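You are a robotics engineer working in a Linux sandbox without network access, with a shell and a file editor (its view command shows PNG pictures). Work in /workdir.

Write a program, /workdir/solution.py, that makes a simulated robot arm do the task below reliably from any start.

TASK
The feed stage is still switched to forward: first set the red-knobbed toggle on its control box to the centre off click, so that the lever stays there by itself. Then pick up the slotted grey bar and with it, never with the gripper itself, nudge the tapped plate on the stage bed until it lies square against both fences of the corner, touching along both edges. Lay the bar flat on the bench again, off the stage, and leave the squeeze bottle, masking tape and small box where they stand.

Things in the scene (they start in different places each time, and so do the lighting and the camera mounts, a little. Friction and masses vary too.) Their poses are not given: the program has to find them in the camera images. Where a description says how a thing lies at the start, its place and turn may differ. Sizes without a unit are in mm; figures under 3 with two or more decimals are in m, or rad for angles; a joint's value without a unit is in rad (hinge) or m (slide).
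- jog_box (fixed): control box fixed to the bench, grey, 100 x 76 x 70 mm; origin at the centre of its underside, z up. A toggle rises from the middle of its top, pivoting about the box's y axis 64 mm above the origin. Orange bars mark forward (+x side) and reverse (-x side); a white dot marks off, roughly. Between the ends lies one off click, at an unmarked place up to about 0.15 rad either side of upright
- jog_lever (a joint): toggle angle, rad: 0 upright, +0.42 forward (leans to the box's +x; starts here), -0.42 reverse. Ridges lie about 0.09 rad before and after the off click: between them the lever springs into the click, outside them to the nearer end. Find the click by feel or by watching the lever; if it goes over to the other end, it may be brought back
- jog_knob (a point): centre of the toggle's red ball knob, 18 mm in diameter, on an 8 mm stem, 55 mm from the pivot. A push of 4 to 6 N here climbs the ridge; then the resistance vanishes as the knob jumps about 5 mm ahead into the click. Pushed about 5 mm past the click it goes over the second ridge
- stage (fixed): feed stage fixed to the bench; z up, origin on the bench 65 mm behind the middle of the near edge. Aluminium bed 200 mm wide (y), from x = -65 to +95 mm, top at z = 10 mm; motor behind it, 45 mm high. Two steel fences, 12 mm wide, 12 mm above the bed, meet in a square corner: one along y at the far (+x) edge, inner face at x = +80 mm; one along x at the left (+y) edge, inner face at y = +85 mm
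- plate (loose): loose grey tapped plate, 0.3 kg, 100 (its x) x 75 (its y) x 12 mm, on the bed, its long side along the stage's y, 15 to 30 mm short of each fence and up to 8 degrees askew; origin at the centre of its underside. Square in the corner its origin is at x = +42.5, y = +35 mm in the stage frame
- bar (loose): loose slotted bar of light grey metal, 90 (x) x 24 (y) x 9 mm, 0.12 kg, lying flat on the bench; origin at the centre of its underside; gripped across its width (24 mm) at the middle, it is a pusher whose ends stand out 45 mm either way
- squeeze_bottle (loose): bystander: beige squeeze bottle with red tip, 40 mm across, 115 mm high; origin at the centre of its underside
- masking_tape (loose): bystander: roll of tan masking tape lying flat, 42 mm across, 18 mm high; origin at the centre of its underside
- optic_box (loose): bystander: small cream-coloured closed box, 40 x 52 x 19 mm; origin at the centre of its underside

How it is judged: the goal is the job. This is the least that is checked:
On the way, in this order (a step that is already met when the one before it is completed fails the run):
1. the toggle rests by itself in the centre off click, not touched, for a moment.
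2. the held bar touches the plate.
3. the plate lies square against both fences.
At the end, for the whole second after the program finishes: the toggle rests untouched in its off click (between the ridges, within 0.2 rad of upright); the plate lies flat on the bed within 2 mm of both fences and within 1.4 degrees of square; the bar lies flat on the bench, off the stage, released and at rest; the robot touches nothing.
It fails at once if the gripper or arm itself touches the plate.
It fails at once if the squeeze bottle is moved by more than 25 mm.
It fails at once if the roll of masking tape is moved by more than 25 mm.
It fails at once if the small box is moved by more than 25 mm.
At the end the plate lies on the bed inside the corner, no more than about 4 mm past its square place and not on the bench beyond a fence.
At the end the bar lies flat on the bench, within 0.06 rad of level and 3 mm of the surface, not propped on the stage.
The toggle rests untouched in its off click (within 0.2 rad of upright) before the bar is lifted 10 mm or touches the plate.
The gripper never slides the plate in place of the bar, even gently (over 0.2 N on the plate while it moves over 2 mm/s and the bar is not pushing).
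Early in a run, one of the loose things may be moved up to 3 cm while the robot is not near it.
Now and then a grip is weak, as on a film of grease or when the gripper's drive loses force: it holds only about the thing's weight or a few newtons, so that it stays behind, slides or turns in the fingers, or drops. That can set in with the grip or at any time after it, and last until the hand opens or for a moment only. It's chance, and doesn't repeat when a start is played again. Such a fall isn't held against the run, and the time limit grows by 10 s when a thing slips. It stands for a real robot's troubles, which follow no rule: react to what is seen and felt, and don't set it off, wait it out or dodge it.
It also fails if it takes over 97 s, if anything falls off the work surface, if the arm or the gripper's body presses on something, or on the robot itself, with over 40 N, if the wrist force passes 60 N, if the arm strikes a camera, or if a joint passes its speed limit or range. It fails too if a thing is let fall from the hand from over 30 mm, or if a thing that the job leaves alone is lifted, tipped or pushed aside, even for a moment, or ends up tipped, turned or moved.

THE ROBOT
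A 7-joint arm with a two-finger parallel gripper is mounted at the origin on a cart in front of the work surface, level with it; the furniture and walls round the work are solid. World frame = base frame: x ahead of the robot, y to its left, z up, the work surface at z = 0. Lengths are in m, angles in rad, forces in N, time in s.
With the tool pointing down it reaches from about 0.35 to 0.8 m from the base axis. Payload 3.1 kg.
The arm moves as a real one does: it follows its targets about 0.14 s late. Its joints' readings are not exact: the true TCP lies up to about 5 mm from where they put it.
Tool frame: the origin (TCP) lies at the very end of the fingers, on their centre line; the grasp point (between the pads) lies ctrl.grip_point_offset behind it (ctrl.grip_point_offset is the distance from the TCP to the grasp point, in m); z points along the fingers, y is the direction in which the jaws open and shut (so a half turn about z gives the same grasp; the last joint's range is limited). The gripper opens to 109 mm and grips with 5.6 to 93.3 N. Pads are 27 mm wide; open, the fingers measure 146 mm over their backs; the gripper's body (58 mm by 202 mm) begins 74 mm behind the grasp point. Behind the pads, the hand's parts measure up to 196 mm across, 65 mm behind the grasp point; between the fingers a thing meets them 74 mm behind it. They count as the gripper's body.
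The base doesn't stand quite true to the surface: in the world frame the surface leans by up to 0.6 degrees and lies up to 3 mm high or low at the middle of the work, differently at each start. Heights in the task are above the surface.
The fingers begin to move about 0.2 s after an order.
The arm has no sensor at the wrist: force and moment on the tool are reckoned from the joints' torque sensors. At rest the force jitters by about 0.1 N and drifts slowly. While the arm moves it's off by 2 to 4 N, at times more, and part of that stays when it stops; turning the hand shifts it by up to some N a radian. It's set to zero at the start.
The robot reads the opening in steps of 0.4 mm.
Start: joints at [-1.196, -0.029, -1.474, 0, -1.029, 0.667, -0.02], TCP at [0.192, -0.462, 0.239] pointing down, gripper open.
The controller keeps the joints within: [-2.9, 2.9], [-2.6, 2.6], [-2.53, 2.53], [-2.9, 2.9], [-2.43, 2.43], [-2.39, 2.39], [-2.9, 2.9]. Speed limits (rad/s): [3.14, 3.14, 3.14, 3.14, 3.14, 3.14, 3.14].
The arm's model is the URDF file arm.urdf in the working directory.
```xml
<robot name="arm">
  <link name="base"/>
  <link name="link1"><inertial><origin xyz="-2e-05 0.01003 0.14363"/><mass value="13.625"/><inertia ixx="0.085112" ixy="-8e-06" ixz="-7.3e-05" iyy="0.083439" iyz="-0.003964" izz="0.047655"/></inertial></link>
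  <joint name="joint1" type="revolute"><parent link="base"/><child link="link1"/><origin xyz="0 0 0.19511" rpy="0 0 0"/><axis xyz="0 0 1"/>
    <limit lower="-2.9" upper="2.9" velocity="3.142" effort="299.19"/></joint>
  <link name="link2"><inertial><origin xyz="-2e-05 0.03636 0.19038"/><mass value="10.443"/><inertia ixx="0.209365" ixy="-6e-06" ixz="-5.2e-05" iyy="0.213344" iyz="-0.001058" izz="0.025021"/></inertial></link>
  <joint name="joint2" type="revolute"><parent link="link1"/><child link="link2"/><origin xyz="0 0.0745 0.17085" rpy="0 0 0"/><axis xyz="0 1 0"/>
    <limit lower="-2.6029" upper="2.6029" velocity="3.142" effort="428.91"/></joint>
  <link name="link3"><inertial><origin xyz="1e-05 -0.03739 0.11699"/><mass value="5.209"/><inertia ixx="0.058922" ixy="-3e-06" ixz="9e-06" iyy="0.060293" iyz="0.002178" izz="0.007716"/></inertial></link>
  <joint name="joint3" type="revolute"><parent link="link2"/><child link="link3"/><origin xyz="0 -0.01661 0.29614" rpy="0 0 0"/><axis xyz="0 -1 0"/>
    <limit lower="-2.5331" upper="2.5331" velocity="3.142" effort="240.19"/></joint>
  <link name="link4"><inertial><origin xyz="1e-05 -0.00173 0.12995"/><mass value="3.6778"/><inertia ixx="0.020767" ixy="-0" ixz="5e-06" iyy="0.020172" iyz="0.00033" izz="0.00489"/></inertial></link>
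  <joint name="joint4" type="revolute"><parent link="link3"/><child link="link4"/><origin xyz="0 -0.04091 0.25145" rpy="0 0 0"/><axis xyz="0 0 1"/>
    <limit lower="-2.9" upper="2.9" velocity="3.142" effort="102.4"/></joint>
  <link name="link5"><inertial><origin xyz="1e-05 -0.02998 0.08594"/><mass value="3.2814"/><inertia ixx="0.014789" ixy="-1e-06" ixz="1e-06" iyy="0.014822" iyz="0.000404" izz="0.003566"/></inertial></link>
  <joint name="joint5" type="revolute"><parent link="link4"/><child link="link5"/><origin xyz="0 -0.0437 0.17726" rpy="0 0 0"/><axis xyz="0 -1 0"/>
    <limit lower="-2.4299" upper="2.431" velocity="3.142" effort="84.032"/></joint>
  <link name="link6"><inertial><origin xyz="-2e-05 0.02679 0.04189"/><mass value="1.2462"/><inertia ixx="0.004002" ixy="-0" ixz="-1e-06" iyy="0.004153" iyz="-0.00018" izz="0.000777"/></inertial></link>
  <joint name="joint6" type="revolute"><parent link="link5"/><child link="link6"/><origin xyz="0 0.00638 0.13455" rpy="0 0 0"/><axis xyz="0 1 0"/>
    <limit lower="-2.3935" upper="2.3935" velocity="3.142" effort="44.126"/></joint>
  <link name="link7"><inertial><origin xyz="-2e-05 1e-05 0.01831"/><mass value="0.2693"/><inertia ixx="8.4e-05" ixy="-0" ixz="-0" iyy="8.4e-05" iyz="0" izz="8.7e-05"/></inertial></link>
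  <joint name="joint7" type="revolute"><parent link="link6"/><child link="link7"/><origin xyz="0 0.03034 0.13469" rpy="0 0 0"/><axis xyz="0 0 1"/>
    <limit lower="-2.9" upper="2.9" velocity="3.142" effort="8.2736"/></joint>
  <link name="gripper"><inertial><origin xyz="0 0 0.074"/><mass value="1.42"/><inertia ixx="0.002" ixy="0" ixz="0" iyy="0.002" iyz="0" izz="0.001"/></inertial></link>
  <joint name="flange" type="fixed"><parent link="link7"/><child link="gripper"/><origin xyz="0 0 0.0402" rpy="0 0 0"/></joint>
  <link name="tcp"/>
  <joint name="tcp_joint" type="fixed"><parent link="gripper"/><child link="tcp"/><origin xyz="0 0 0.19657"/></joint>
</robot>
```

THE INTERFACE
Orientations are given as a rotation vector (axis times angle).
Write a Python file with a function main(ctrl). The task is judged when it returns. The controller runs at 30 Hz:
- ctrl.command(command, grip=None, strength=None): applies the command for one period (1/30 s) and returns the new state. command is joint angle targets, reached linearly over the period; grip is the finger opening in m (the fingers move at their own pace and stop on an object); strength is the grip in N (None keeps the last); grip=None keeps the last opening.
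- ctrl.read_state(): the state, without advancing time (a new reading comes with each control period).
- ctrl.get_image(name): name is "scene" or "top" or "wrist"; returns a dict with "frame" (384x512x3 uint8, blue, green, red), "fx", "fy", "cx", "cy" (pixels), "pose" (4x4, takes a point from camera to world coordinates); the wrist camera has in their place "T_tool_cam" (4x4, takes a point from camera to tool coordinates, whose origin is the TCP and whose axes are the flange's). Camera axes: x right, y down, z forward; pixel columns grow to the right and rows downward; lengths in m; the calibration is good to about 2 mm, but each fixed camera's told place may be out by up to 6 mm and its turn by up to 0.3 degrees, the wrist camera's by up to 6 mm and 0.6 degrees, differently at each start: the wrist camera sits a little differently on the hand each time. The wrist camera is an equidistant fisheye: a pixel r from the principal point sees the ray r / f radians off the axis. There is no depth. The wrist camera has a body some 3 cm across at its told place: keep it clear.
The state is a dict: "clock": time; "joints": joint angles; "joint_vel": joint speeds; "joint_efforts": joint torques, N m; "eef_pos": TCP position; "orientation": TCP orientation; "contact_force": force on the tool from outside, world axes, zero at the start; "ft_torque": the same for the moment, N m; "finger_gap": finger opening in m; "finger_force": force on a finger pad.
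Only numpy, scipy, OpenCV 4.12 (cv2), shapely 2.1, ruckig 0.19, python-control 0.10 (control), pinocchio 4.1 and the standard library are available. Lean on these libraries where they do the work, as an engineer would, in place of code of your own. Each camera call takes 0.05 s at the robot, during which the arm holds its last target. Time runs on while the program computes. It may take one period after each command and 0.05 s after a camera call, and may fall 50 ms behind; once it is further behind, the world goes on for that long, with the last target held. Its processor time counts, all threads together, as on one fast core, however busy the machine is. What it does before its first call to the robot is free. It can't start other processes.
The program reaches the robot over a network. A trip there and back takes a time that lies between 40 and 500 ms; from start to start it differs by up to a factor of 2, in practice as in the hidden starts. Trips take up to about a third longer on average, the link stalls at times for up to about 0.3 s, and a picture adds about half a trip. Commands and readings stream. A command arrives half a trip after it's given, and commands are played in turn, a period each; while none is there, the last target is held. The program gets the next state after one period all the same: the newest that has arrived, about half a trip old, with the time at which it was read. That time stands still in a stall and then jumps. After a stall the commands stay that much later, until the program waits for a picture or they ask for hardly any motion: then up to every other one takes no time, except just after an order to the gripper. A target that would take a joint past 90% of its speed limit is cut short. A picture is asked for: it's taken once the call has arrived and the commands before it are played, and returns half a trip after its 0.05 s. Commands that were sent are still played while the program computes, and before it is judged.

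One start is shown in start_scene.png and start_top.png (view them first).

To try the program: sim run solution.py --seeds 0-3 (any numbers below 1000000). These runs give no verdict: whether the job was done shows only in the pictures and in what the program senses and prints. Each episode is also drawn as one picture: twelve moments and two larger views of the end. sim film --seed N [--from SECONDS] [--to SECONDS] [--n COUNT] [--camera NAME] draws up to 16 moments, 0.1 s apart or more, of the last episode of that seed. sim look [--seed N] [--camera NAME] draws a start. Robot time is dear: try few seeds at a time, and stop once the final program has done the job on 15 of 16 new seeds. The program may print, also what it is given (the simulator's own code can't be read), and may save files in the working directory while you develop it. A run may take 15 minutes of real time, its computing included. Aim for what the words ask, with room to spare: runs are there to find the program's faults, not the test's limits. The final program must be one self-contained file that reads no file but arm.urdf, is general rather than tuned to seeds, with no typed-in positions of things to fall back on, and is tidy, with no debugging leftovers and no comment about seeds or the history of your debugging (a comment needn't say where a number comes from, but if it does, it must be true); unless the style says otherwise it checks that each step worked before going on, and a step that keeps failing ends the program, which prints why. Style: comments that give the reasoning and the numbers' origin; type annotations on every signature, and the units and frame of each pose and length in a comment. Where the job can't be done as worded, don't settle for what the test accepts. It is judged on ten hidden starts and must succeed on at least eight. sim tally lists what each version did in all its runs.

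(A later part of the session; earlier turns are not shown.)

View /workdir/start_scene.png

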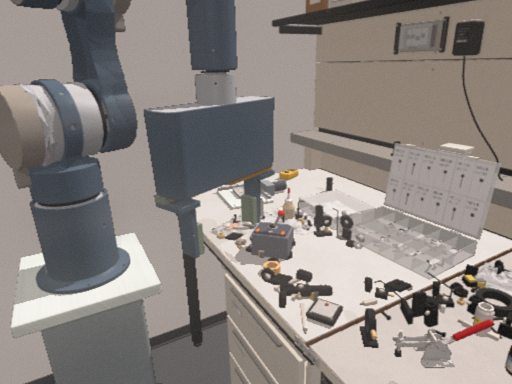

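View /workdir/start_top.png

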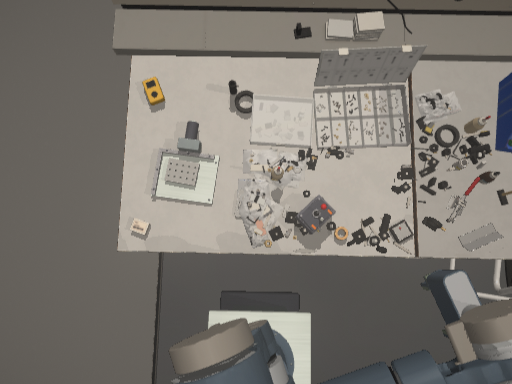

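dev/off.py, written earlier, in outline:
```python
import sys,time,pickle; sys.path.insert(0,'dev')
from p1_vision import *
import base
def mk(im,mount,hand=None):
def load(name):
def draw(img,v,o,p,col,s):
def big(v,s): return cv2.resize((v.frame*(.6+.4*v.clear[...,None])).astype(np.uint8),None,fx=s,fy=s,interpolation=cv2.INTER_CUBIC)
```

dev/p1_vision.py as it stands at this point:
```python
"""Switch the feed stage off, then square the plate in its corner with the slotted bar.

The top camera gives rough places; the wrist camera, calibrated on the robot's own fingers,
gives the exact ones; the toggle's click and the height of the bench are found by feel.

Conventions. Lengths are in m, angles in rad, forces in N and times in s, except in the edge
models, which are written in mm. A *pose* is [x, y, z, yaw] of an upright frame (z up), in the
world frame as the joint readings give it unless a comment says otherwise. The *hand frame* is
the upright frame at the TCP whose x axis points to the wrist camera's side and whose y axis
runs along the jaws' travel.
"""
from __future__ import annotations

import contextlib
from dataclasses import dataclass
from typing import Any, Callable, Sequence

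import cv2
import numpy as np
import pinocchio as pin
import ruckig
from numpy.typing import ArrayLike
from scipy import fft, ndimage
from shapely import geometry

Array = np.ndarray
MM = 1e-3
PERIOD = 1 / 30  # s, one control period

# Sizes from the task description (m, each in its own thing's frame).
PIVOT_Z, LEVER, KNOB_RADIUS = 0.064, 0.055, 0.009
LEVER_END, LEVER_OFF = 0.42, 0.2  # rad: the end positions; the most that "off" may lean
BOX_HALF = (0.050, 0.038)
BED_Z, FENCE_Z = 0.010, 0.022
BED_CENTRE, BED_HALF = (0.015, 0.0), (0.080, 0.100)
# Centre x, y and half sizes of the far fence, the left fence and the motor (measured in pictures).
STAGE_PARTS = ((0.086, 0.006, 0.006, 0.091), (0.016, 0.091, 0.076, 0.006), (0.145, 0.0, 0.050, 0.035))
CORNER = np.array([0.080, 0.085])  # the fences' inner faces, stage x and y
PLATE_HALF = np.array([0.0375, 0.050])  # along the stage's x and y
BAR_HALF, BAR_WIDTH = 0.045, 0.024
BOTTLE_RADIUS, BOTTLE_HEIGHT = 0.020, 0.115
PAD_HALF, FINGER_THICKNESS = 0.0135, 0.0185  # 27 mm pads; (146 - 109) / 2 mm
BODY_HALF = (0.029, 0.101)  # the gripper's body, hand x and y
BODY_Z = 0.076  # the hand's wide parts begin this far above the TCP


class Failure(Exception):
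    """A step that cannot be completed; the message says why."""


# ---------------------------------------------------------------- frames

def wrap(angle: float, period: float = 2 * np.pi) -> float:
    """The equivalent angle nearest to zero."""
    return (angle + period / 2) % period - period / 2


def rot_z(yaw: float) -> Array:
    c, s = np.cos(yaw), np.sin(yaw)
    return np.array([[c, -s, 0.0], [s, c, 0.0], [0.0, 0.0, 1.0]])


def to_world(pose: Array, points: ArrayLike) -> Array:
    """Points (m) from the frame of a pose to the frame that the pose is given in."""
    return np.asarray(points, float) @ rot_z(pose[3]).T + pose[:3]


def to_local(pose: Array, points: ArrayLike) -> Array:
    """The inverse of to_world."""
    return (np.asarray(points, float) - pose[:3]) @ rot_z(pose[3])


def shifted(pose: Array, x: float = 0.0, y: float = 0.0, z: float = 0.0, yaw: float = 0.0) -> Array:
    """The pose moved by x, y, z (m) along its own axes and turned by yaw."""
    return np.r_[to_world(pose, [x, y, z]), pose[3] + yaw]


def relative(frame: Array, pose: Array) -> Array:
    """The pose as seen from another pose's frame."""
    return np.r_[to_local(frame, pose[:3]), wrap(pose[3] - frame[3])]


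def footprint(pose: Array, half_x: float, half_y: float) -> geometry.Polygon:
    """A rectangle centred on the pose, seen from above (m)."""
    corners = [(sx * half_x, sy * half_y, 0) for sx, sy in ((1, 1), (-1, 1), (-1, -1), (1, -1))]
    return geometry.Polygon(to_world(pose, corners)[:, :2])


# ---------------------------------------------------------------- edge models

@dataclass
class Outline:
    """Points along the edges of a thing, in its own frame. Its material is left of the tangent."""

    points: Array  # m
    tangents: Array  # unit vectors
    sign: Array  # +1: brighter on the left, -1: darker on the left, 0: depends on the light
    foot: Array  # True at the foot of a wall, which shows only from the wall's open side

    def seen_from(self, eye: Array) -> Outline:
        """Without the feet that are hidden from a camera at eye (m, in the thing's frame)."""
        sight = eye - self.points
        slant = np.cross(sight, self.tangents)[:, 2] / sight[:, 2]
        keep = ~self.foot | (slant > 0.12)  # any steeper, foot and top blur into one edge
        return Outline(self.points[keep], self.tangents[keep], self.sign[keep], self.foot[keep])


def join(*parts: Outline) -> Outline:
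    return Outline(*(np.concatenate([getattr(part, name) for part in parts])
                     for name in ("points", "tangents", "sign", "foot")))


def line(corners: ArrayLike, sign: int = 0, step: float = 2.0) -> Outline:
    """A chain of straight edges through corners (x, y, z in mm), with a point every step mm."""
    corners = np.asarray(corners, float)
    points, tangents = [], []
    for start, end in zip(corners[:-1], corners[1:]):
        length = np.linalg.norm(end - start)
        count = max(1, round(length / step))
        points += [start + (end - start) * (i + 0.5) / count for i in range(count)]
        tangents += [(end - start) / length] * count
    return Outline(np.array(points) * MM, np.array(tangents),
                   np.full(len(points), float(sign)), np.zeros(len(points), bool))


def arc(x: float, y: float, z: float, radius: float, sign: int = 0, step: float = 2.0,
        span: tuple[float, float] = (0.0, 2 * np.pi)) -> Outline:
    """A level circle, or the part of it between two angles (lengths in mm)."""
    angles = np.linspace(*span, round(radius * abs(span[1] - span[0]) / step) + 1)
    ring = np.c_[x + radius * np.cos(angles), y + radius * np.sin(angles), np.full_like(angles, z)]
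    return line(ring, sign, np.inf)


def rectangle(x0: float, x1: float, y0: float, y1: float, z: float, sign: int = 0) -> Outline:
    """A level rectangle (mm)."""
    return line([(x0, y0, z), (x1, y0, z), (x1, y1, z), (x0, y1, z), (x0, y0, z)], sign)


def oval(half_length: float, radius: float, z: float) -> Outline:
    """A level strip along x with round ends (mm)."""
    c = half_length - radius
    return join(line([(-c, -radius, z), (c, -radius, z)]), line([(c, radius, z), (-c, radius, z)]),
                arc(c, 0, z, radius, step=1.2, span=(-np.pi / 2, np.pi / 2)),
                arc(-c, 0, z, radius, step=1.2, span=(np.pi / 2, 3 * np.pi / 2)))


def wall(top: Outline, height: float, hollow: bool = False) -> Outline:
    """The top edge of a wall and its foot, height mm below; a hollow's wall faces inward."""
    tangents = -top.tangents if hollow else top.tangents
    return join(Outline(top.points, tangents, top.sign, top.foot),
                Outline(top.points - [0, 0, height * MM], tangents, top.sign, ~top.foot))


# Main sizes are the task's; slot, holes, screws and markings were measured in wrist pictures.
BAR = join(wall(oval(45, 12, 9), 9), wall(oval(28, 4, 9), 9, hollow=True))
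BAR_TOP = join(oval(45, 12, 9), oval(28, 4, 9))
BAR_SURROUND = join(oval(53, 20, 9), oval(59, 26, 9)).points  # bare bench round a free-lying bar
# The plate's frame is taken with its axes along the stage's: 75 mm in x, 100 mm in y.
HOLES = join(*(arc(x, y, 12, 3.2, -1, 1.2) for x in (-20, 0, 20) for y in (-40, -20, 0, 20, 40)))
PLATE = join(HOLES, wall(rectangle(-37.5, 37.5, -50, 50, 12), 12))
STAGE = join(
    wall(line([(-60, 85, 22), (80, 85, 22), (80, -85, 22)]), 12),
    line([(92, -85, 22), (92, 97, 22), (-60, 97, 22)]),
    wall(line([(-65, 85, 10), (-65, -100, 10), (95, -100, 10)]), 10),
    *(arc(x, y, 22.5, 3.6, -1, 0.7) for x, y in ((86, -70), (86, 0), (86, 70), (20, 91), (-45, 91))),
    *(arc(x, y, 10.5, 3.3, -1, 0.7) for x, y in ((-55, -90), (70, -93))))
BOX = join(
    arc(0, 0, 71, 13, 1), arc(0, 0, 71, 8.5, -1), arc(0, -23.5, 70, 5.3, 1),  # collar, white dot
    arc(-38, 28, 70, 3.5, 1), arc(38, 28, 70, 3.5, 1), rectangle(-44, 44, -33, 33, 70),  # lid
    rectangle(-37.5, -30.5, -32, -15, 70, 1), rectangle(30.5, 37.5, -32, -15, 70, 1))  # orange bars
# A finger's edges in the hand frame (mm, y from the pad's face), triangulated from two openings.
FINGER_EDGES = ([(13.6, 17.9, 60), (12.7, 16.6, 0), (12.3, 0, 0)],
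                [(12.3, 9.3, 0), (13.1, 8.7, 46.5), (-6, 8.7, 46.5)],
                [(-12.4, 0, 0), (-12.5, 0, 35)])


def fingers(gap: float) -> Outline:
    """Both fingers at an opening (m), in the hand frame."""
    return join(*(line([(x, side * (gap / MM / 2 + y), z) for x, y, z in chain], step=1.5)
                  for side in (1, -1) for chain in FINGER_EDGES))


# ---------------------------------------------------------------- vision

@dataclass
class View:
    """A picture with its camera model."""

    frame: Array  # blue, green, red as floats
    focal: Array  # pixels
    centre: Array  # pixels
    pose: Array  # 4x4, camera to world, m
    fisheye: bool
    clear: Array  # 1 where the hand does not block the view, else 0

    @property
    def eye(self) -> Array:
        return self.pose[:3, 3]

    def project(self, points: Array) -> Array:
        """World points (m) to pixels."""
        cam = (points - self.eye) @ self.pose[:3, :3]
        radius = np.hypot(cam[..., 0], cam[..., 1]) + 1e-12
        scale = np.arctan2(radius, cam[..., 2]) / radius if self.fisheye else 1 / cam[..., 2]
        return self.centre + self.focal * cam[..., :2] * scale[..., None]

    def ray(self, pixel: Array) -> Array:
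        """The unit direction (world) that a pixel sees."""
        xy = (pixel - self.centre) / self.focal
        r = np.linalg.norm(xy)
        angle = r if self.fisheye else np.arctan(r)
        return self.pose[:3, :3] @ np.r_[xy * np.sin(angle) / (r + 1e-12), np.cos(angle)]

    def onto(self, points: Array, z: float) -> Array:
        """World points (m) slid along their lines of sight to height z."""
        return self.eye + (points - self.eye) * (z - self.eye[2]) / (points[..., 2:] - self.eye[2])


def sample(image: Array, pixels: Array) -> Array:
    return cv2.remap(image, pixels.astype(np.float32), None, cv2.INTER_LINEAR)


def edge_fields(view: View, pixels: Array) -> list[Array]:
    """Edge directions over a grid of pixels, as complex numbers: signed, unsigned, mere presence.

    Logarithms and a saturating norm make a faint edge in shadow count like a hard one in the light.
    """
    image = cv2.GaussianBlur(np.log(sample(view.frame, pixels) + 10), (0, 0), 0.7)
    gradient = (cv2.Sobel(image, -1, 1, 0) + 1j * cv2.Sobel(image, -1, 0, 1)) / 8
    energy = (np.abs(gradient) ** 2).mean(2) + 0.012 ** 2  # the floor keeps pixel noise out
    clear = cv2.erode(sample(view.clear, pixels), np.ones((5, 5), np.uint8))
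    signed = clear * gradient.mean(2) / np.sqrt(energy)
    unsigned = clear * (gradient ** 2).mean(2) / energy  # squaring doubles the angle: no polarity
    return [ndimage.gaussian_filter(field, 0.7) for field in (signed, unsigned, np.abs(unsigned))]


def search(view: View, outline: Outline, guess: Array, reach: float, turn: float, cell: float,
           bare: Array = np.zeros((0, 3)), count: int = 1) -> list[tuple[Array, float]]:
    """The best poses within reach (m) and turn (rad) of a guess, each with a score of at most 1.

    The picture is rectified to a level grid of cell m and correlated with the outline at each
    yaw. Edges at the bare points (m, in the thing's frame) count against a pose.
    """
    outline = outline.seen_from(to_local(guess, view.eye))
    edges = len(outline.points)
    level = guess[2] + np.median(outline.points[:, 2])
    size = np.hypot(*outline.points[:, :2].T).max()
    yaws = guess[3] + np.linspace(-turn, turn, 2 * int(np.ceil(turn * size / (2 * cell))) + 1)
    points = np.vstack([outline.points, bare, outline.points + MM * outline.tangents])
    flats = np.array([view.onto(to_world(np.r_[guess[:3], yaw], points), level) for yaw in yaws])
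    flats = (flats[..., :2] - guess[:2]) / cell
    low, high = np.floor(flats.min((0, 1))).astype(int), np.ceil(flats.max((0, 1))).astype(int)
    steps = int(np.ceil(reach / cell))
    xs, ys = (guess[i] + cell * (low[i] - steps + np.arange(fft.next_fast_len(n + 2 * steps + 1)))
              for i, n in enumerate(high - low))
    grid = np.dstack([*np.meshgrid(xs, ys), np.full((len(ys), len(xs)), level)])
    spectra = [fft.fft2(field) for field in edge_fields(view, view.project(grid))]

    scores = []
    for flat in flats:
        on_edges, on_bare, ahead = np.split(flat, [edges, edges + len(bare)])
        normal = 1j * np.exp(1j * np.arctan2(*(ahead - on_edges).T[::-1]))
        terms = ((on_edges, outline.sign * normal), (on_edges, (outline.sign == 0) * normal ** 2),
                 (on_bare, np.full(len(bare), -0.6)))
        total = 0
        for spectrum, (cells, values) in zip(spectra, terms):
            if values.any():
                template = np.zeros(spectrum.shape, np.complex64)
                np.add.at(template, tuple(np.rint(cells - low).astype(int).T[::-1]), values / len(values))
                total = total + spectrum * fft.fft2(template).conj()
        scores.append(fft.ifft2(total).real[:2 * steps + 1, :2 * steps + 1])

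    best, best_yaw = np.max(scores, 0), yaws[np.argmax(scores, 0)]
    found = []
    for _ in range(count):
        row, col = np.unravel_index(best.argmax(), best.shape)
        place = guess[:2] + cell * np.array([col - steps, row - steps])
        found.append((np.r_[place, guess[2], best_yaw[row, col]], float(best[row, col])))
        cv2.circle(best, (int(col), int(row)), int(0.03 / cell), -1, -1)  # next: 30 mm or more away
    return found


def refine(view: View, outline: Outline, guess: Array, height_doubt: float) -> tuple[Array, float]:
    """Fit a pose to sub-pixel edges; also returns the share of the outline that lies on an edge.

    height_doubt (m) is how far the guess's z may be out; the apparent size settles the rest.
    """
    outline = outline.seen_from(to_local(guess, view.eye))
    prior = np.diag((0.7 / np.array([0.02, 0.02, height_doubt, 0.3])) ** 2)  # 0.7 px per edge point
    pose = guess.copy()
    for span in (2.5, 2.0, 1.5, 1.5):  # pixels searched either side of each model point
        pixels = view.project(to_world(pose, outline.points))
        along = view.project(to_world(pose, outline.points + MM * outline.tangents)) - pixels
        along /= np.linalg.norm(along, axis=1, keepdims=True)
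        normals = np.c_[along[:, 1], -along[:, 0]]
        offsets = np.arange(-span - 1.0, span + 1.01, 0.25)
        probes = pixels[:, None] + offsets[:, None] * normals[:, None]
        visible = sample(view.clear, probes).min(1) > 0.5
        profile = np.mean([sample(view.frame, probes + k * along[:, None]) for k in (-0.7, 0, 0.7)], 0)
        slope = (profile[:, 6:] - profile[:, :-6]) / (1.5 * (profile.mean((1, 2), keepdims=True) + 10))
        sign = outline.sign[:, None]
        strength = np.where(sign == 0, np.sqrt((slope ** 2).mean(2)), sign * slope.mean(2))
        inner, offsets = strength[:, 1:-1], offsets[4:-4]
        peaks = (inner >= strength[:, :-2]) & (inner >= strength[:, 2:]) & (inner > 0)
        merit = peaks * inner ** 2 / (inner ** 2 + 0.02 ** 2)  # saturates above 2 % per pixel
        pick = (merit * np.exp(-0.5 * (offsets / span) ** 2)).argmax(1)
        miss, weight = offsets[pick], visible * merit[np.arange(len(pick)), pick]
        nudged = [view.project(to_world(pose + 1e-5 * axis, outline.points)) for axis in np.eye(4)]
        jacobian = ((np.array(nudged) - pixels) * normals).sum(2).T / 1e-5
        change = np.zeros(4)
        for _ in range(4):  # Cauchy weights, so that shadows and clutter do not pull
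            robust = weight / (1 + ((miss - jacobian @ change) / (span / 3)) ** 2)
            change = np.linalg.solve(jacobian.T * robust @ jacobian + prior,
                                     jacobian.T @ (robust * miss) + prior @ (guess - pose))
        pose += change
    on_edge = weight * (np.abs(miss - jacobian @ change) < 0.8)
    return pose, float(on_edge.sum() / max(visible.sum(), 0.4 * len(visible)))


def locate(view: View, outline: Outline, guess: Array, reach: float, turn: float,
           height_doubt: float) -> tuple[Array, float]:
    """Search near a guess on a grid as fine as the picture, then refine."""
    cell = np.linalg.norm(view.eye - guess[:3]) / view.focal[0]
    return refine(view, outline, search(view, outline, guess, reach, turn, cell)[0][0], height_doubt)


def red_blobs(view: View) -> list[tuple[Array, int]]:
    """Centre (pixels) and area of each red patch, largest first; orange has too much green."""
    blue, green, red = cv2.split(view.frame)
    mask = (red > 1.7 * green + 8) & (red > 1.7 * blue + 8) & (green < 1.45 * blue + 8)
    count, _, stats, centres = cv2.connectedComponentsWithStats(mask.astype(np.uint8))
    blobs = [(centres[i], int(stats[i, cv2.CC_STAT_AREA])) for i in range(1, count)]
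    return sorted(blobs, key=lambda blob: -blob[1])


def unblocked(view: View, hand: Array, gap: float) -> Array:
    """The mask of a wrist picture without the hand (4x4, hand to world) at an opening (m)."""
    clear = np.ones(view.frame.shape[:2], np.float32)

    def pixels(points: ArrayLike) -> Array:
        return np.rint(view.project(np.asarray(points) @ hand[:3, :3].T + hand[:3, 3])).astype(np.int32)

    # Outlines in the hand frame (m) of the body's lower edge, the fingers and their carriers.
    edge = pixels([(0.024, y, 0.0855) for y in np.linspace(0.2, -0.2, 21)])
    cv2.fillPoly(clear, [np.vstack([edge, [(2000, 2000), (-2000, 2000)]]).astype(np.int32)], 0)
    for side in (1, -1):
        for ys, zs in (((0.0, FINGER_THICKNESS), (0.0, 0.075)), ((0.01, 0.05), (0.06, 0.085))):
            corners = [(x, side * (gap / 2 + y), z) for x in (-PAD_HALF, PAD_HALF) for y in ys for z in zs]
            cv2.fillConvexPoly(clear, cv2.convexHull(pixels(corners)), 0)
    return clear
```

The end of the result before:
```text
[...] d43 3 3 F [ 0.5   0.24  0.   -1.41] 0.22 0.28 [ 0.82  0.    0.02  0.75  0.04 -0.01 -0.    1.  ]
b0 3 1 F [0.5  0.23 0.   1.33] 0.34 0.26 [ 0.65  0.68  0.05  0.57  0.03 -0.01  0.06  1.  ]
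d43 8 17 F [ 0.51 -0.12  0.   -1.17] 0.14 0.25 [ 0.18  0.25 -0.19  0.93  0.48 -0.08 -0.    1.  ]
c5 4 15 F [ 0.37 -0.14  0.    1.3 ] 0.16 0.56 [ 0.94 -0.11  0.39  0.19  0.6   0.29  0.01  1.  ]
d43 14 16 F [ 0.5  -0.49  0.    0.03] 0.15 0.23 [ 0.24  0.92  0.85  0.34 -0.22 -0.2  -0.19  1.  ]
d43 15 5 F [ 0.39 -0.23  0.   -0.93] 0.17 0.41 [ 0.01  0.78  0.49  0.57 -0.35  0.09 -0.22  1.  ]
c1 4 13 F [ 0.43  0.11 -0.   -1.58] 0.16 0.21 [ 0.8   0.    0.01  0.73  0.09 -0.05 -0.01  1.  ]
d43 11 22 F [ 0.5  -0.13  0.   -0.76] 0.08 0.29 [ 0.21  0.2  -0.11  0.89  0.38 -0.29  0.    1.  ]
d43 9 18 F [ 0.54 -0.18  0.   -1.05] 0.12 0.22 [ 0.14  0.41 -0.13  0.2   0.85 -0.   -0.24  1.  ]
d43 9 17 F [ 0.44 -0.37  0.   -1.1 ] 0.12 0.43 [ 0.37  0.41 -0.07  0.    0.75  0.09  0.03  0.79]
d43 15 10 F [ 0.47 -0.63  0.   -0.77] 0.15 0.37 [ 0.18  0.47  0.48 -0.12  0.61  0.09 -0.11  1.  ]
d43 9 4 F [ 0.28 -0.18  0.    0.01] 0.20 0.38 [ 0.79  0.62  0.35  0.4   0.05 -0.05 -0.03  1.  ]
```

```bash
cd /workdir; cat > dev/tb2.py <<'E'
from off import *
import p1_vision as P
S=pickle.load(open('data/set.pk','rb')); VW={(s[0],s[1]):s[2] for s in S}
rows=pickle.load(open('data/rows.pk','rb'))
FACE=oval(37,8,9).points; RING=oval(57,24,0).points
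def tone(v,p):
    out=[]
    for pts in (FACE,RING):
        px=v.project(to_world(p,pts))[None]; c=sample(v.clear,px)[0]>.5; g=sample(v.frame,px)[0].mean(1); out.append(g[c] if c.sum()>5 else g)
    lit=np.percentile(v.frame.mean(2)[v.clear>0],80)
    return np.array([np.percentile(out[0],20)/np.percentile(out[1],75),np.median(out[0])/np.median(out[1]),np.percentile(out[0],25)/lit,np.percentile(out[1],25)/lit])
M=lambda f:np.cbrt(np.prod(np.maximum([max(f[:2]),f[2],max(f[3:5])],0)))
np.set_printoptions(precision=2)
T=[(M(r[7]),r[0],r[1],tone(VW[r[:2]],r[4])) for r in rows if r[3]=='G']
print('true tone min',np.min([t[3] for t in T],0),np.percentile([t[3] for t in T],10,axis=0))
for t in sorted(T,key=lambda t:t[0])[:14]: print('%.2f'%t[0],t[1:])
print()
for r in sorted([r for r in rows if r[3]!='G' and r[3]!='T'],key=lambda r:-M(r[7]))[:45]: print('%.2f'%M(r[7]),r[0],r[1],r[3],r[4],tone(VW[r[:2]],r[4]),r[7])
def oval2(h,r,z,st):
    c=h-r
    return join(line([(-c,-r,z),(c,-r,z)]),line([(c,r,z),(-c,r,z)]),arc(c,0,z,r,step=st,span=(-np.pi/2,np.pi/2)),arc(-c,0,z,r,step=st,span=(np.pi/2,1.5*np.pi)))
G={(r[0],r[1]) for r in rows if r[3]=='G'}
ring=BAR_SURROUND
ext=join(*(line([(s*52,y,9),(s*75,y,9)]) for s in(1,-1) for y in (-12,-4,4,12))).points
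for nm,o,b in (('cur',BAR_TOP,ring),('nobare',BAR_TOP,ring[:0]),('arcs',join(oval2(45,12,9,.6),oval(28,4,9)),ring),('arcs nobare',join(oval2(45,12,9,.6),oval(28,4,9)),ring[:0]),('ext',BAR_TOP,ext)):
    rk=[]
    for name,i,v,H,st,tp in S:
        if (name,i) not in G or name not in ('c1','c12','d37','d43','d61','a1','a12','a25'): continue
        c=H[:3,3]+.03*H[:3,0]; h=v.eye[2]-st[2]
        C=search(v,o,np.r_[c[:2],st[2],0],.7*h,np.pi/2,1.2*h/297,b,count=40)
        rk.append(next((k for k,(g,sc) in enumerate(C) if np.linalg.norm(g[:2]-tp[:2])<.01 and abs(wrap(g[3]-tp[3],np.pi))<.2),99))
    print(nm,rk)
E
python dev/tb2.py
```

```text
true tone min [0.48 0.6  0.44 0.48] [0.59 0.9  0.51 0.56]
0.00 ('d43', 14, array([0.88, 0.93, 0.9 , 0.92], dtype=float32))
0.11 ('d43', 3, array([0.95, 1.05, 0.93, 0.8 ], dtype=float32))
0.28 ('d43', 8, array([0.72, 0.94, 0.6 , 0.64], dtype=float32))
0.33 ('c1', 4, array([0.92, 0.96, 0.94, 0.96], dtype=float32))
0.36 ('d37', 5, array([0.64, 0.92, 0.77, 0.76], dtype=float32))
0.40 ('d37', 6, array([0.68, 1.23, 0.62, 0.62], dtype=float32))
0.43 ('d43', 7, array([0.53, 0.99, 0.5 , 0.54], dtype=float32))
0.46 ('d61', 4, array([0.95, 1.01, 0.85, 0.87], dtype=float32))
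0.49 ('d43', 4, array([0.67, 1.06, 0.65, 0.7 ], dtype=float32))
0.52 ('b0', 4, array([0.48, 0.94, 0.49, 0.54], dtype=float32))
0.52 ('d36', 4, array([0.51, 0.94, 0.52, 0.66], dtype=float32))
0.53 ('a1', 7, array([0.96, 0.99, 0.96, 0.96], dtype=float32))
0.55 ('c12', 4, array([0.74, 0.97, 0.58, 0.61], dtype=float32))
0.57 ('d37', 10, array([0.6 , 0.92, 0.58, 0.63], dtype=float32))

0.74 d43 8 F [ 0.46 -0.23  0.   -0.98] [0.5  1.46 0.45 0.27] [ 0.89 -0.02  0.68  0.36  0.67 -0.26 -0.05  1.  ]
0.71 d43 8 F [ 0.41 -0.22  0.    0.61] [1.01 1.91 0.45 0.25] [ 0.95  0.05  0.74  0.52 -0.23  0.1  -0.24  1.  ]
0.71 d43 9 F [ 0.39 -0.24  0.   -0.99] [0.51 0.72 0.5  0.5 ] [ 0.13  0.91  0.63  0.63  0.48 -0.23  0.25  1.  ]
0.70 d43 14 F [ 0.38 -0.22  0.   -0.99] [0.27 0.66 0.26 0.31] [ 0.05  0.88  0.67  0.42  0.59 -0.14  0.01  1.  ]
0.66 d43 9 F [ 0.4  -0.19  0.    0.61] [0.39 0.59 0.49 0.46] [0.95 0.2  0.6  0.04 0.5  0.14 0.22 1.  ]
0.66 d43 9 F [ 0.47 -0.19  0.   -0.95] [0.49 0.69 0.33 0.39] [ 0.78  0.04  0.55  0.65  0.23 -0.27  0.23  1.  ]
0.64 d43 15 F [ 0.37 -0.5   0.    0.01] [0.39 0.65 0.36 0.5 ] [ 0.72  0.    0.85 -0.32  0.44 -0.14 -0.31  1.  ]
0.64 d43 14 F [ 0.5  -0.49  0.    0.03] [0.31 0.56 0.34 0.69] [ 0.24  0.92  0.85  0.34 -0.22 -0.2  -0.19  1.  ]
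0.62 d43 14 F [ 0.44 -0.49  0.   -0.01] [0.22 0.92 0.22 0.74] [ 0.17  0.98  0.7   0.04  0.36 -0.17 -0.16  1.  ]
0.61 d43 3 F [ 0.7  -0.01  0.    1.47] [0.61 0.65 0.62 0.97] [ 0.84 -0.08  0.58  0.45 -0.21  0.06 -0.15  1.  ]
0.60 d43 15 F [ 0.39 -0.23  0.   -0.93] [0.42 0.44 0.28 0.29] [ 0.01  0.78  0.49  0.57 -0.35  0.09 -0.22  1.  ]
0.60 c5 4 F [ 0.37 -0.14  0.    1.3 ] [0.43 0.74 0.42 0.41] [ 0.94 -0.11  0.39  0.19  0.6   0.29  0.01  1.  ]
0.60 c5 4 F [ 0.43 -0.12  0.   -0.27] [0.69 1.14 0.41 0.21] [ 0.69 -0.01  0.92  0.34 -0.29 -0.33 -0.13  1.  ]
0.60 d61 3 F [ 0.73  0.02 -0.   -0.07] [0.75 0.79 0.75 0.96] [ 0.75 -0.07  0.57 -0.12  0.5  -0.12 -0.16  1.  ]
0.60 d43 8 F [ 0.38 -0.23  0.    0.96] [0.25 0.29 0.25 0.44] [ 0.83  0.5   0.48 -0.06  0.53  0.05 -0.16  1.  ]
0.59 d43 15 F [ 0.45 -0.19  0.    0.58] [0.55 1.5  0.29 0.29] [-0.19  0.89  0.6   0.4   0.04  0.02 -0.16  1.  ]
0.59 d43 14 F [ 0.37 -0.5   0.   -0.02] [0.2  0.86 0.19 0.56] [ 0.58 -0.    0.78 -0.27  0.44 -0.16 -0.29  1.  ]
0.59 d43 9 F [ 0.42 -0.18  0.    0.6 ] [0.35 0.72 0.34 0.47] [ 0.91  0.17  0.62  0.35 -0.09  0.37 -0.04  1.  ]
0.58 b0 3 F [ 0.69 -0.01  0.    1.5 ] [0.69 0.78 0.68 0.95] [ 0.83  0.04  0.62  0.39 -0.2  -0.47 -0.12  0.96]
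0.58 d61 3 F [ 0.69 -0.01 -0.    1.49] [0.63 0.79 0.65 0.98] [ 0.91 -0.06  0.5   0.43 -0.19  0.23 -0.29  1.  ]
0.58 d43 15 F [ 0.54 -0.55  0.    1.02] [0.14 1.   0.13 0.65] [ 0.54 -0.16  0.69  0.53 -0.01  0.37  0.55  1.  ]
0.58 a25 5 F [ 0.73  0.02 -0.   -0.07] [0.68 0.81 0.67 0.83] [ 0.75 -0.02  0.62 -0.15  0.42 -0.14 -0.16  1.  ]
0.57 a1 5 F [ 0.73  0.02 -0.   -0.06] [0.68 0.74 0.71 0.96] [ 0.69 -0.04  0.6  -0.17  0.46 -0.13 -0.14  1.  ]
0.57 d43 15 F [ 0.42 -0.56  0.    0.93] [0.22 0.32 0.22 0.88] [ 0.56  0.53  0.51  0.64  0.11 -0.2  -0.37  1.  ]
0.57 a25 7 F [ 0.58  0.14 -0.    1.52] [0.66 0.67 0.65 0.97] [ 0.73 -0.    0.76 -0.11  0.33 -0.17 -0.24  0.83]
0.56 c1 3 F [ 0.73  0.02 -0.   -0.06] [0.7  0.74 0.71 0.95] [ 0.8  -0.04  0.5  -0.12  0.45 -0.08 -0.1   1.  ]
0.56 d43 15 F [ 0.38 -0.2   0.   -0.95] [0.38 0.96 0.31 0.29] [ 0.13  0.87  0.47  0.43  0.43 -0.13 -0.09  1.  ]
0.55 d43 14 F [ 0.44 -0.24  0.    0.6 ] [0.44 0.71 0.32 0.36] [ 0.88  0.49  0.7  -0.01  0.28 -0.09 -0.05  1.  ]
0.55 d43 14 F [ 0.41 -0.4   0.   -0.23] [0.17 0.22 0.18 0.76] [0.68 0.7  0.31 0.75 0.35 0.04 0.05 1.  ]
0.54 d43 3 F [ 0.53  0.17  0.   -1.19] [0.59 0.75 0.54 0.74] [ 0.1   0.63  0.48  0.52 -0.12 -0.23  0.32  1.  ]
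0.52 d43 15 F [ 0.42 -0.39  0.   -0.34] [0.28 0.32 0.19 0.54] [ 0.81  0.8   0.24  0.72  0.31 -0.09  0.14  1.  ]
0.52 d73 5 F [ 0.26  0.2   0.   -0.01] [0.64 1.06 0.31 0.47] [ 0.69 -0.03  0.44  0.46  0.03  0.61 -0.03  0.9 ]
0.52 d43 15 F [ 0.47 -0.63  0.   -0.77] [0.51 0.78 0.49 0.57] [ 0.18  0.47  0.48 -0.12  0.61  0.09 -0.11  1.  ]
0.52 d43 14 F [ 0.54 -0.55  0.    1.11] [0.13 0.89 0.13 0.47] [ 0.58  0.09  0.7   0.34  0.01  0.15 -0.06  1.  ]
0.52 c5 4 F [ 0.41 -0.11  0.   -0.27] [0.65 1.33 0.41 0.21] [ 0.65 -0.02  0.93 -0.25  0.23 -0.12 -0.1   1.  ]
0.52 d43 12 F [ 0.73  0.03  0.   -0.13] [0.85 1.09 0.9  0.62] [ 0.74 -0.04  0.41 -0.02  0.45  0.01 -0.02  1.  ]
0.51 d43 11 F [ 0.34 -0.14  0.   -1.58] [0.81 1.11 0.57 0.46] [-0.04  0.86  0.48  0.33 -0.08  0.21  0.27  1.  ]
0.51 a25 5 F [ 0.58  0.14 -0.    1.49] [0.65 0.83 0.67 0.99] [ 0.79  0.18  0.7  -0.18  0.23 -0.09 -0.15  1.  ]
0.51 a25 5 F [ 0.68 -0.03 -0.    1.5 ] [0.6  0.8  0.63 0.95] [ 0.38  0.96  0.65 -0.1   0.21 -0.1  -0.04  1.  ]
0.51 d56 4 F [ 0.55  0.26  0.   -1.47] [0.58 0.67 0.58 0.91] [ 0.21  0.79  0.35 -0.11  0.47 -0.04 -0.04  0.91]
0.50 c5 4 F [ 0.29  0.24  0.   -0.  ] [0.32 0.94 0.2  0.41] [-0.08  0.58  0.42  0.51  0.   -0.07 -0.05  0.88]
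0.50 d56 3 F [ 0.73  0.02  0.   -0.06] [0.71 0.82 0.71 0.85] [ 0.76 -0.05  0.37 -0.14  0.43 -0.03 -0.08  1.  ]
0.49 d43 15 F [ 0.53 -0.49  0.   -0.12] [0.2  0.92 0.24 0.43] [ 0.28  0.93  0.64  0.2  -0.03 -0.23 -0.06  1.  ]
0.49 c5 4 F [ 0.44 -0.08  0.   -0.29] [0.21 0.52 0.21 0.21] [ 0.58 -0.06  0.62  0.33 -0.28 -0.3  -0.09  1.  ]
0.48 d43 9 F [ 0.28 -0.18  0.    0.01] [0.87 1.09 0.45 0.28] [ 0.79  0.62  0.35  0.4   0.05 -0.05 -0.03  1.  ]
cur [2, 19, 0, 0, 0, 1, 1, 17, 11, 0, 1, 0, 99, 3, 0, 17, 99, 99, 3, 0, 3, 2, 4, 0]
nobare [0, 15, 0, 0, 0, 0, 0, 4, 0, 0, 0, 0, 99, 1, 0, 4, 99, 99, 3, 0, 0, 0, 0, 0]
arcs [1, 16, 0, 0, 0, 2, 1, 99, 6, 0, 1, 0, 99, 11, 0, 14, 99, 99, 5, 0, 3, 1, 1, 0]
arcs nobare [0, 12, 0, 0, 0, 0, 0, 99, 0, 0, 0, 0, 99, 5, 0, 0, 99, 99, 4, 0, 0, 0, 1, 0]
ext [10, 99, 0, 0, 99, 99, 1, 99, 99, 0, 2, 0, 99, 99, 0, 99, 99, 99, 99, 0, 0, 99, 3, 99]
```

```bash
cd /workdir; python - <<'E'
def rep(a,b):
    global s
    assert s.count(a)==1,a
    s=s.replace(a,b)
def between(a,b,new):
    global s
    i=s.index(a); j=s.index(b,i); s=s[:i]+new+s[j:]
s=open('dev/p1_vision.py').read()
rep("BAR_SURROUND = join(oval(53, 20, 9), oval(59, 26, 9)).points  # bare bench round a free-lying bar\n","BAR_FACE, BAR_SURROUND = oval(37, 8, 9).points, oval(57, 24, 0).points  # where its tone is compared\n")
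rep('''def edge_fields(view: View, pixels: Array) -> list[Array]:
    """Edge directions over a grid of pixels, as complex numbers: signed, unsigned, mere presence.
''','''def edge_fields(view: View, pixels: Array) -> list[Array]:
    """Edge directions over a grid of pixels, as complex numbers: with and without polarity.
''')
rep("for field in (signed, unsigned, np.abs(unsigned))]","for field in (signed, unsigned)]")
rep("           bare: Array = np.zeros((0, 3)), count: int = 1)","           count: int = 1)")
rep("""with the outline at each
    yaw. Edges at the bare points (m, in the thing's frame) count against a pose.
""","""with the outline at each yaw.
""")
rep("    edges = len(outline.points)\n","")
rep("np.vstack([outline.points, bare, outline","np.vstack([outline.points, outline")
between("        on_edges, on_bare, ahead","        scores.append(",'''        cells, ahead = np.split(flat, 2)
        normal = 1j * np.exp(1j * np.arctan2(*(ahead - cells).T[::-1]))
        total = 0
        for spectrum, values in zip(spectra, (outline.sign * normal, (outline.sign == 0) * normal ** 2)):
            if values.any():
                template = np.zeros(spectrum.shape, np.complex64)
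                np.add.at(template, tuple(np.rint(cells - low).astype(int).T[::-1]), values / len(values))
                total = total + spectrum * fft.fft2(template).conj()
''')
rep("def red_blobs(",'''def bar_likeness(view: View, bar: Array) -> float | None:
    """How much the picture looks like the bar at a pose, from 0 to 1; None if that is out of view.

    Clutter may cover half the bar, and is itself full of straight edges. So a side, the slot and
    one round end must all be there, and the face must be about as light as the bench beside it.
    """
    outline = BAR.seen_from(to_local(bar, view.eye))
    if sample(view.clear, view.project(to_world(bar, outline.points))[None]).mean() < 0.6:
        return None
    cell, half = np.linalg.norm(view.eye - bar[:3]) / view.focal[0], np.array([0.06, 0.03])
    xs, ys = np.meshgrid(*(np.arange(-h, h, cell) for h in half))
    _, field = edge_fields(view, view.project(to_world(bar, np.dstack([xs, ys, np.full_like(xs, BAR_HEIGHT)]))))
    flat = to_local(bar, view.onto(to_world(bar, outline.points), bar[2] + BAR_HEIGHT))[:, :2]
    found = ndimage.map_coordinates(field, ((flat + half) / cell).T[::-1], order=1, mode="nearest")
    match = -(found * (outline.tangents[:, 0] - 1j * outline.tangents[:, 1]) ** 2).real

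    x, y = outline.points[:, :2].T
    slot, curved = (np.abs(x) < 29 * MM) & (np.abs(y) < 5 * MM), np.abs(outline.tangents[:, 1]) > 0.35
    sides = sorted(match[~slot & ~curved & (y * k > 0)].mean() for k in (1, -1))
    end = max(match[~slot & curved & (x * k > 0)].mean() for k in (1, -1))
    shape = np.cbrt(np.prod(np.maximum([np.dot(sides, [0.3, 0.7]), match[slot & ~curved].mean(), end], 0)))

    grey = view.frame.mean(2)
    face, beside = (sample(grey, view.project(to_world(bar, points))[None]) + 1 for points in (BAR_FACE, BAR_SURROUND))
    alike = np.exp(-(np.log(np.median(face) / np.median(beside)) / 0.4) ** 2)
    # Shadow leaves the bench about half as bright as it is in the light; black parts are darker.
    darkest = min(np.percentile(face, 25), np.percentile(beside, 25)) / np.percentile(grey[view.clear > 0], 80)
    return float(shape * alike * np.clip(darkest / 0.45, 0, 1) ** 2)


def red_blobs(''')
rep("BAR_HALF, BAR_WIDTH = 0.045, 0.024","BAR_HALF, BAR_WIDTH, BAR_HEIGHT = 0.045, 0.024, 0.009")
open('dev/p1_vision.py','w').write(s)
E
cat > dev/tb3.py <<'E'
from off import *
S=pickle.load(open('data/set.pk','rb'))
np.set_printoptions(precision=3)
hist={}
for name,i,v,H,st,tp in S:
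    hist.setdefault(name,[]).append(v); t0=time.process_time()
    c=H[:3,3]+.03*H[:3,0]; h=v.eye[2]-st[2]; close=H[2,3]<.1
    C=search(v,BAR_TOP,np.r_[c[:2]-(.01*H[:2,0] if close else 0),st[2],0],.04 if close else .7*h,np.pi/2,1.2*h/297,count=5 if close else 18)
    R=[]
    for g,sc in C:
        if not .33<np.hypot(*g[:2])<.82: continue
        p,_=locate(v,BAR,g,.008,.1,.001); own=bar_likeness(v,p) or 0
        if own<.15: continue
        al=[bar_likeness(u,refine(u,BAR,p,.001)[0]) for u in hist[name][:-1]]+[own]; al=[a for a in al if a is not None]
        d=np.linalg.norm(p[:2]-tp[:2]); R.append((np.mean(al),own,len(al),'T' if d<.007 else 'n' if d<.06 else 'F',p[:2].round(2)))
    R.sort(key=lambda r:-r[0])
    print(name,i,'close' if close else 'wide ','%.1fs'%(time.process_time()-t0),' | '.join('%s %.2f(%.2f,%d)%s'%(r[3],r[0],r[1],r[2],r[4] if r[3]=='F' else '') for r in R[:3]))
E
python dev/tb3.py
```

```text
b0 3 wide  0.4s T 0.37(0.37,1) | F 0.35(0.35,1)[ 0.51 -0.02] | F 0.31(0.31,1)[0.54 0.06]
b0 4 close 0.1s T 0.43(0.49,2) | n 0.30(0.30,1) | n 0.11(0.22,2)
b3 3 wide  0.4s T 0.59(0.59,1) | F 0.38(0.38,1)[ 0.69 -0.03] | F 0.31(0.31,1)[ 0.51 -0.02]
b3 4 close 0.2s T 0.61(0.63,2) | n 0.31(0.29,2) | n 0.10(0.20,2)
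c1 3 wide  0.4s T 0.59(0.59,1) | F 0.37(0.37,1)[ 0.51 -0.01] | F 0.37(0.37,1)[ 0.6  -0.06]
c1 4 wide  0.5s T 0.44(0.32,2) | F 0.31(0.40,2)[ 0.62 -0.07] | F 0.30(0.30,1)[0.4  0.01]
c1 5 close 0.1s 
c5 3 wide  0.4s F 0.40(0.40,1)[ 0.43 -0.02] | F 0.36(0.36,1)[ 0.59 -0.08] | F 0.29(0.29,1)[ 0.44 -0.04]
c5 4 wide  0.4s T 0.84(0.84,1) | n 0.43(0.43,1) | F 0.29(0.36,2)[0.49 0.04]
c5 5 close 0.2s T 0.70(0.56,2) | n 0.23(0.29,2) | n 0.12(0.17,2)
c12 3 wide  0.4s T 0.68(0.68,1) | F 0.32(0.32,1)[0.39 0.03] | F 0.32(0.32,1)[0.43 0.04]
c12 4 close 0.2s T 0.60(0.52,2) | n 0.25(0.25,2) | n 0.09(0.18,2)
c20 3 wide  0.4s T 0.71(0.71,1) | F 0.45(0.45,1)[ 0.47 -0.01] | F 0.45(0.45,1)[ 0.52 -0.02]
c20 4 close 0.1s T 0.70(0.69,2)
d36 3 wide  0.4s T 0.67(0.67,1) | F 0.41(0.41,1)[ 0.43 -0.02] | F 0.40(0.40,1)[ 0.62 -0.06]
d36 4 close 0.1s T 0.57(0.51,2) | n 0.08(0.15,2)
d37 3 wide  0.4s T 0.32(0.32,1) | F 0.27(0.27,1)[0.39 0.42] | n 0.16(0.16,1)
d37 4 wide  0.4s F 0.40(0.49,2)[ 0.47 -0.01] | T 0.39(0.50,2) | n 0.30(0.28,2)
d37 5 close 0.2s T 0.43(0.32,3) | n 0.20(0.16,3) | n 0.15(0.20,3)
d37 6 wide  0.5s n 0.29(0.48,4) | T 0.27(0.28,4)
d37 7 close 0.1s 
d37 9 close 0.1s 
d37 10 wide  0.7s T 0.36(0.50,6) | F 0.25(0.49,6)[ 0.47 -0.01] | n 0.23(0.25,6)
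d37 11 close 0.1s 
d43 3 wide  0.4s F 0.41(0.41,1)[0.53 0.14] | F 0.41(0.41,1)[0.47 0.  ] | F 0.38(0.38,1)[0.45 0.4 ]
d43 4 wide  0.5s T 0.48(0.48,1) | F 0.37(0.40,2)[0.45 0.4 ] | F 0.36(0.43,2)[0.54 0.07]
d43 5 close 0.2s F 0.18(0.18,1)[0.77 0.04] | F 0.16(0.32,2)[0.74 0.03] | F 0.10(0.20,2)[0.72 0.05]
d43 6 wide  0.5s T 0.54(0.62,2) | F 0.24(0.18,3)[0.54 0.14] | n 0.22(0.45,3)
d43 7 close 0.2s T 0.51(0.42,3) | n 0.09(0.20,3) | n 0.06(0.19,3)
d43 8 wide  0.6s F 0.26(0.27,4)[ 0.44 -0.04] | F 0.22(0.34,4)[ 0.44 -0.02] | F 0.20(0.27,4)[ 0.57 -0.03]
d43 9 wide  0.7s F 0.47(0.47,1)[ 0.35 -0.46] | F 0.18(0.18,1)[ 0.28 -0.18] | F 0.12(0.26,3)[ 0.34 -0.16]
d43 10 wide  0.5s F 0.28(0.26,6)[0.54 0.08] | F 0.19(0.19,1)[0.75 0.3 ] | F 0.06(0.22,4)[0.58 0.4 ]
d43 11 close 0.3s F 0.21(0.43,4)[ 0.34 -0.14] | F 0.10(0.22,4)[ 0.34 -0.17] | F 0.03(0.16,5)[ 0.34 -0.11]
d43 12 wide  0.9s F 0.32(0.33,2)[ 0.7  -0.21] | F 0.22(0.44,2)[ 0.72 -0.18] | F 0.19(0.26,2)[ 0.75 -0.19]
d43 13 close 0.4s F 0.17(0.25,8)[0.58 0.06] | F 0.08(0.30,9)[0.56 0.15] | F 0.04(0.15,8)[0.59 0.15]
d43 14 wide  0.5s F 0.04(0.23,6)[ 0.46 -0.17] | F 0.04(0.15,4)[ 0.44 -0.24]
d43 15 wide  0.5s F 0.15(0.17,2)[ 0.45 -0.62] | F 0.04(0.22,5)[ 0.38 -0.2 ]
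d56 3 wide  0.4s T 0.39(0.39,1) | F 0.35(0.35,1)[0.43 0.4 ] | F 0.35(0.35,1)[ 0.51 -0.02]
d56 4 close 0.1s T 0.50(0.61,2) | n 0.14(0.17,2)
d61 3 wide  0.4s F 0.38(0.38,1)[ 0.69 -0.01] | F 0.37(0.37,1)[0.73 0.02] | F 0.34(0.34,1)[0.54 0.07]
d61 4 close 0.1s T 0.46(0.46,1) | n 0.20(0.20,1) | n 0.14(0.24,2)
d73 3 wide  0.4s 
d73 4 wide  0.5s F 0.38(0.38,1)[0.41 0.39] | F 0.37(0.37,1)[0.37 0.04] | F 0.31(0.34,2)[0.53 0.04]
d73 5 close 0.1s F 0.23(0.23,1)[0.26 0.21]
a24 5 wide  0.4s T 0.72(0.72,1) | n 0.37(0.37,1) | n 0.21(0.21,1)
a24 6 close 0.1s F 0.10(0.19,2)[0.48 0.34] | F 0.09(0.17,2)[0.48 0.3 ]
a24 7 wide  0.5s T 0.53(0.71,3) | F 0.31(0.31,1)[0.39 0.4 ] | F 0.23(0.23,1)[0.38 0.41]
a25 5 wide  0.4s T 0.61(0.61,1) | F 0.39(0.39,1)[0.73 0.02] | F 0.38(0.38,1)[0.58 0.14]
a25 6 close 0.1s F 0.16(0.19,2)[0.59 0.18] | F 0.11(0.22,2)[0.61 0.24]
a25 7 wide  0.5s T 0.62(0.62,2) | F 0.46(0.46,1)[0.46 0.  ] | F 0.33(0.33,1)[0.41 0.01]
a1 5 wide  0.4s T 0.54(0.54,1) | F 0.39(0.39,1)[ 0.69 -0.02] | F 0.37(0.37,1)[ 0.57 -0.07]
a1 6 close 0.1s F 0.17(0.34,2)[0.58 0.21] | F 0.11(0.18,2)[0.57 0.25]
a1 7 wide  0.5s T 0.51(0.51,2) | F 0.40(0.40,1)[0.42 0.37] | F 0.40(0.40,1)[0.46 0.  ]
a12 5 wide  0.4s F 0.23(0.23,1)[ 0.55 -0.  ] | F 0.22(0.22,1)[0.59 0.29] | F 0.15(0.15,1)[0.46 0.  ]
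a12 6 close 0.1s 
a12 7 wide  0.5s T 0.60(0.60,1) | F 0.33(0.33,1)[0.41 0.01] | F 0.30(0.30,1)[0.39 0.03]
```

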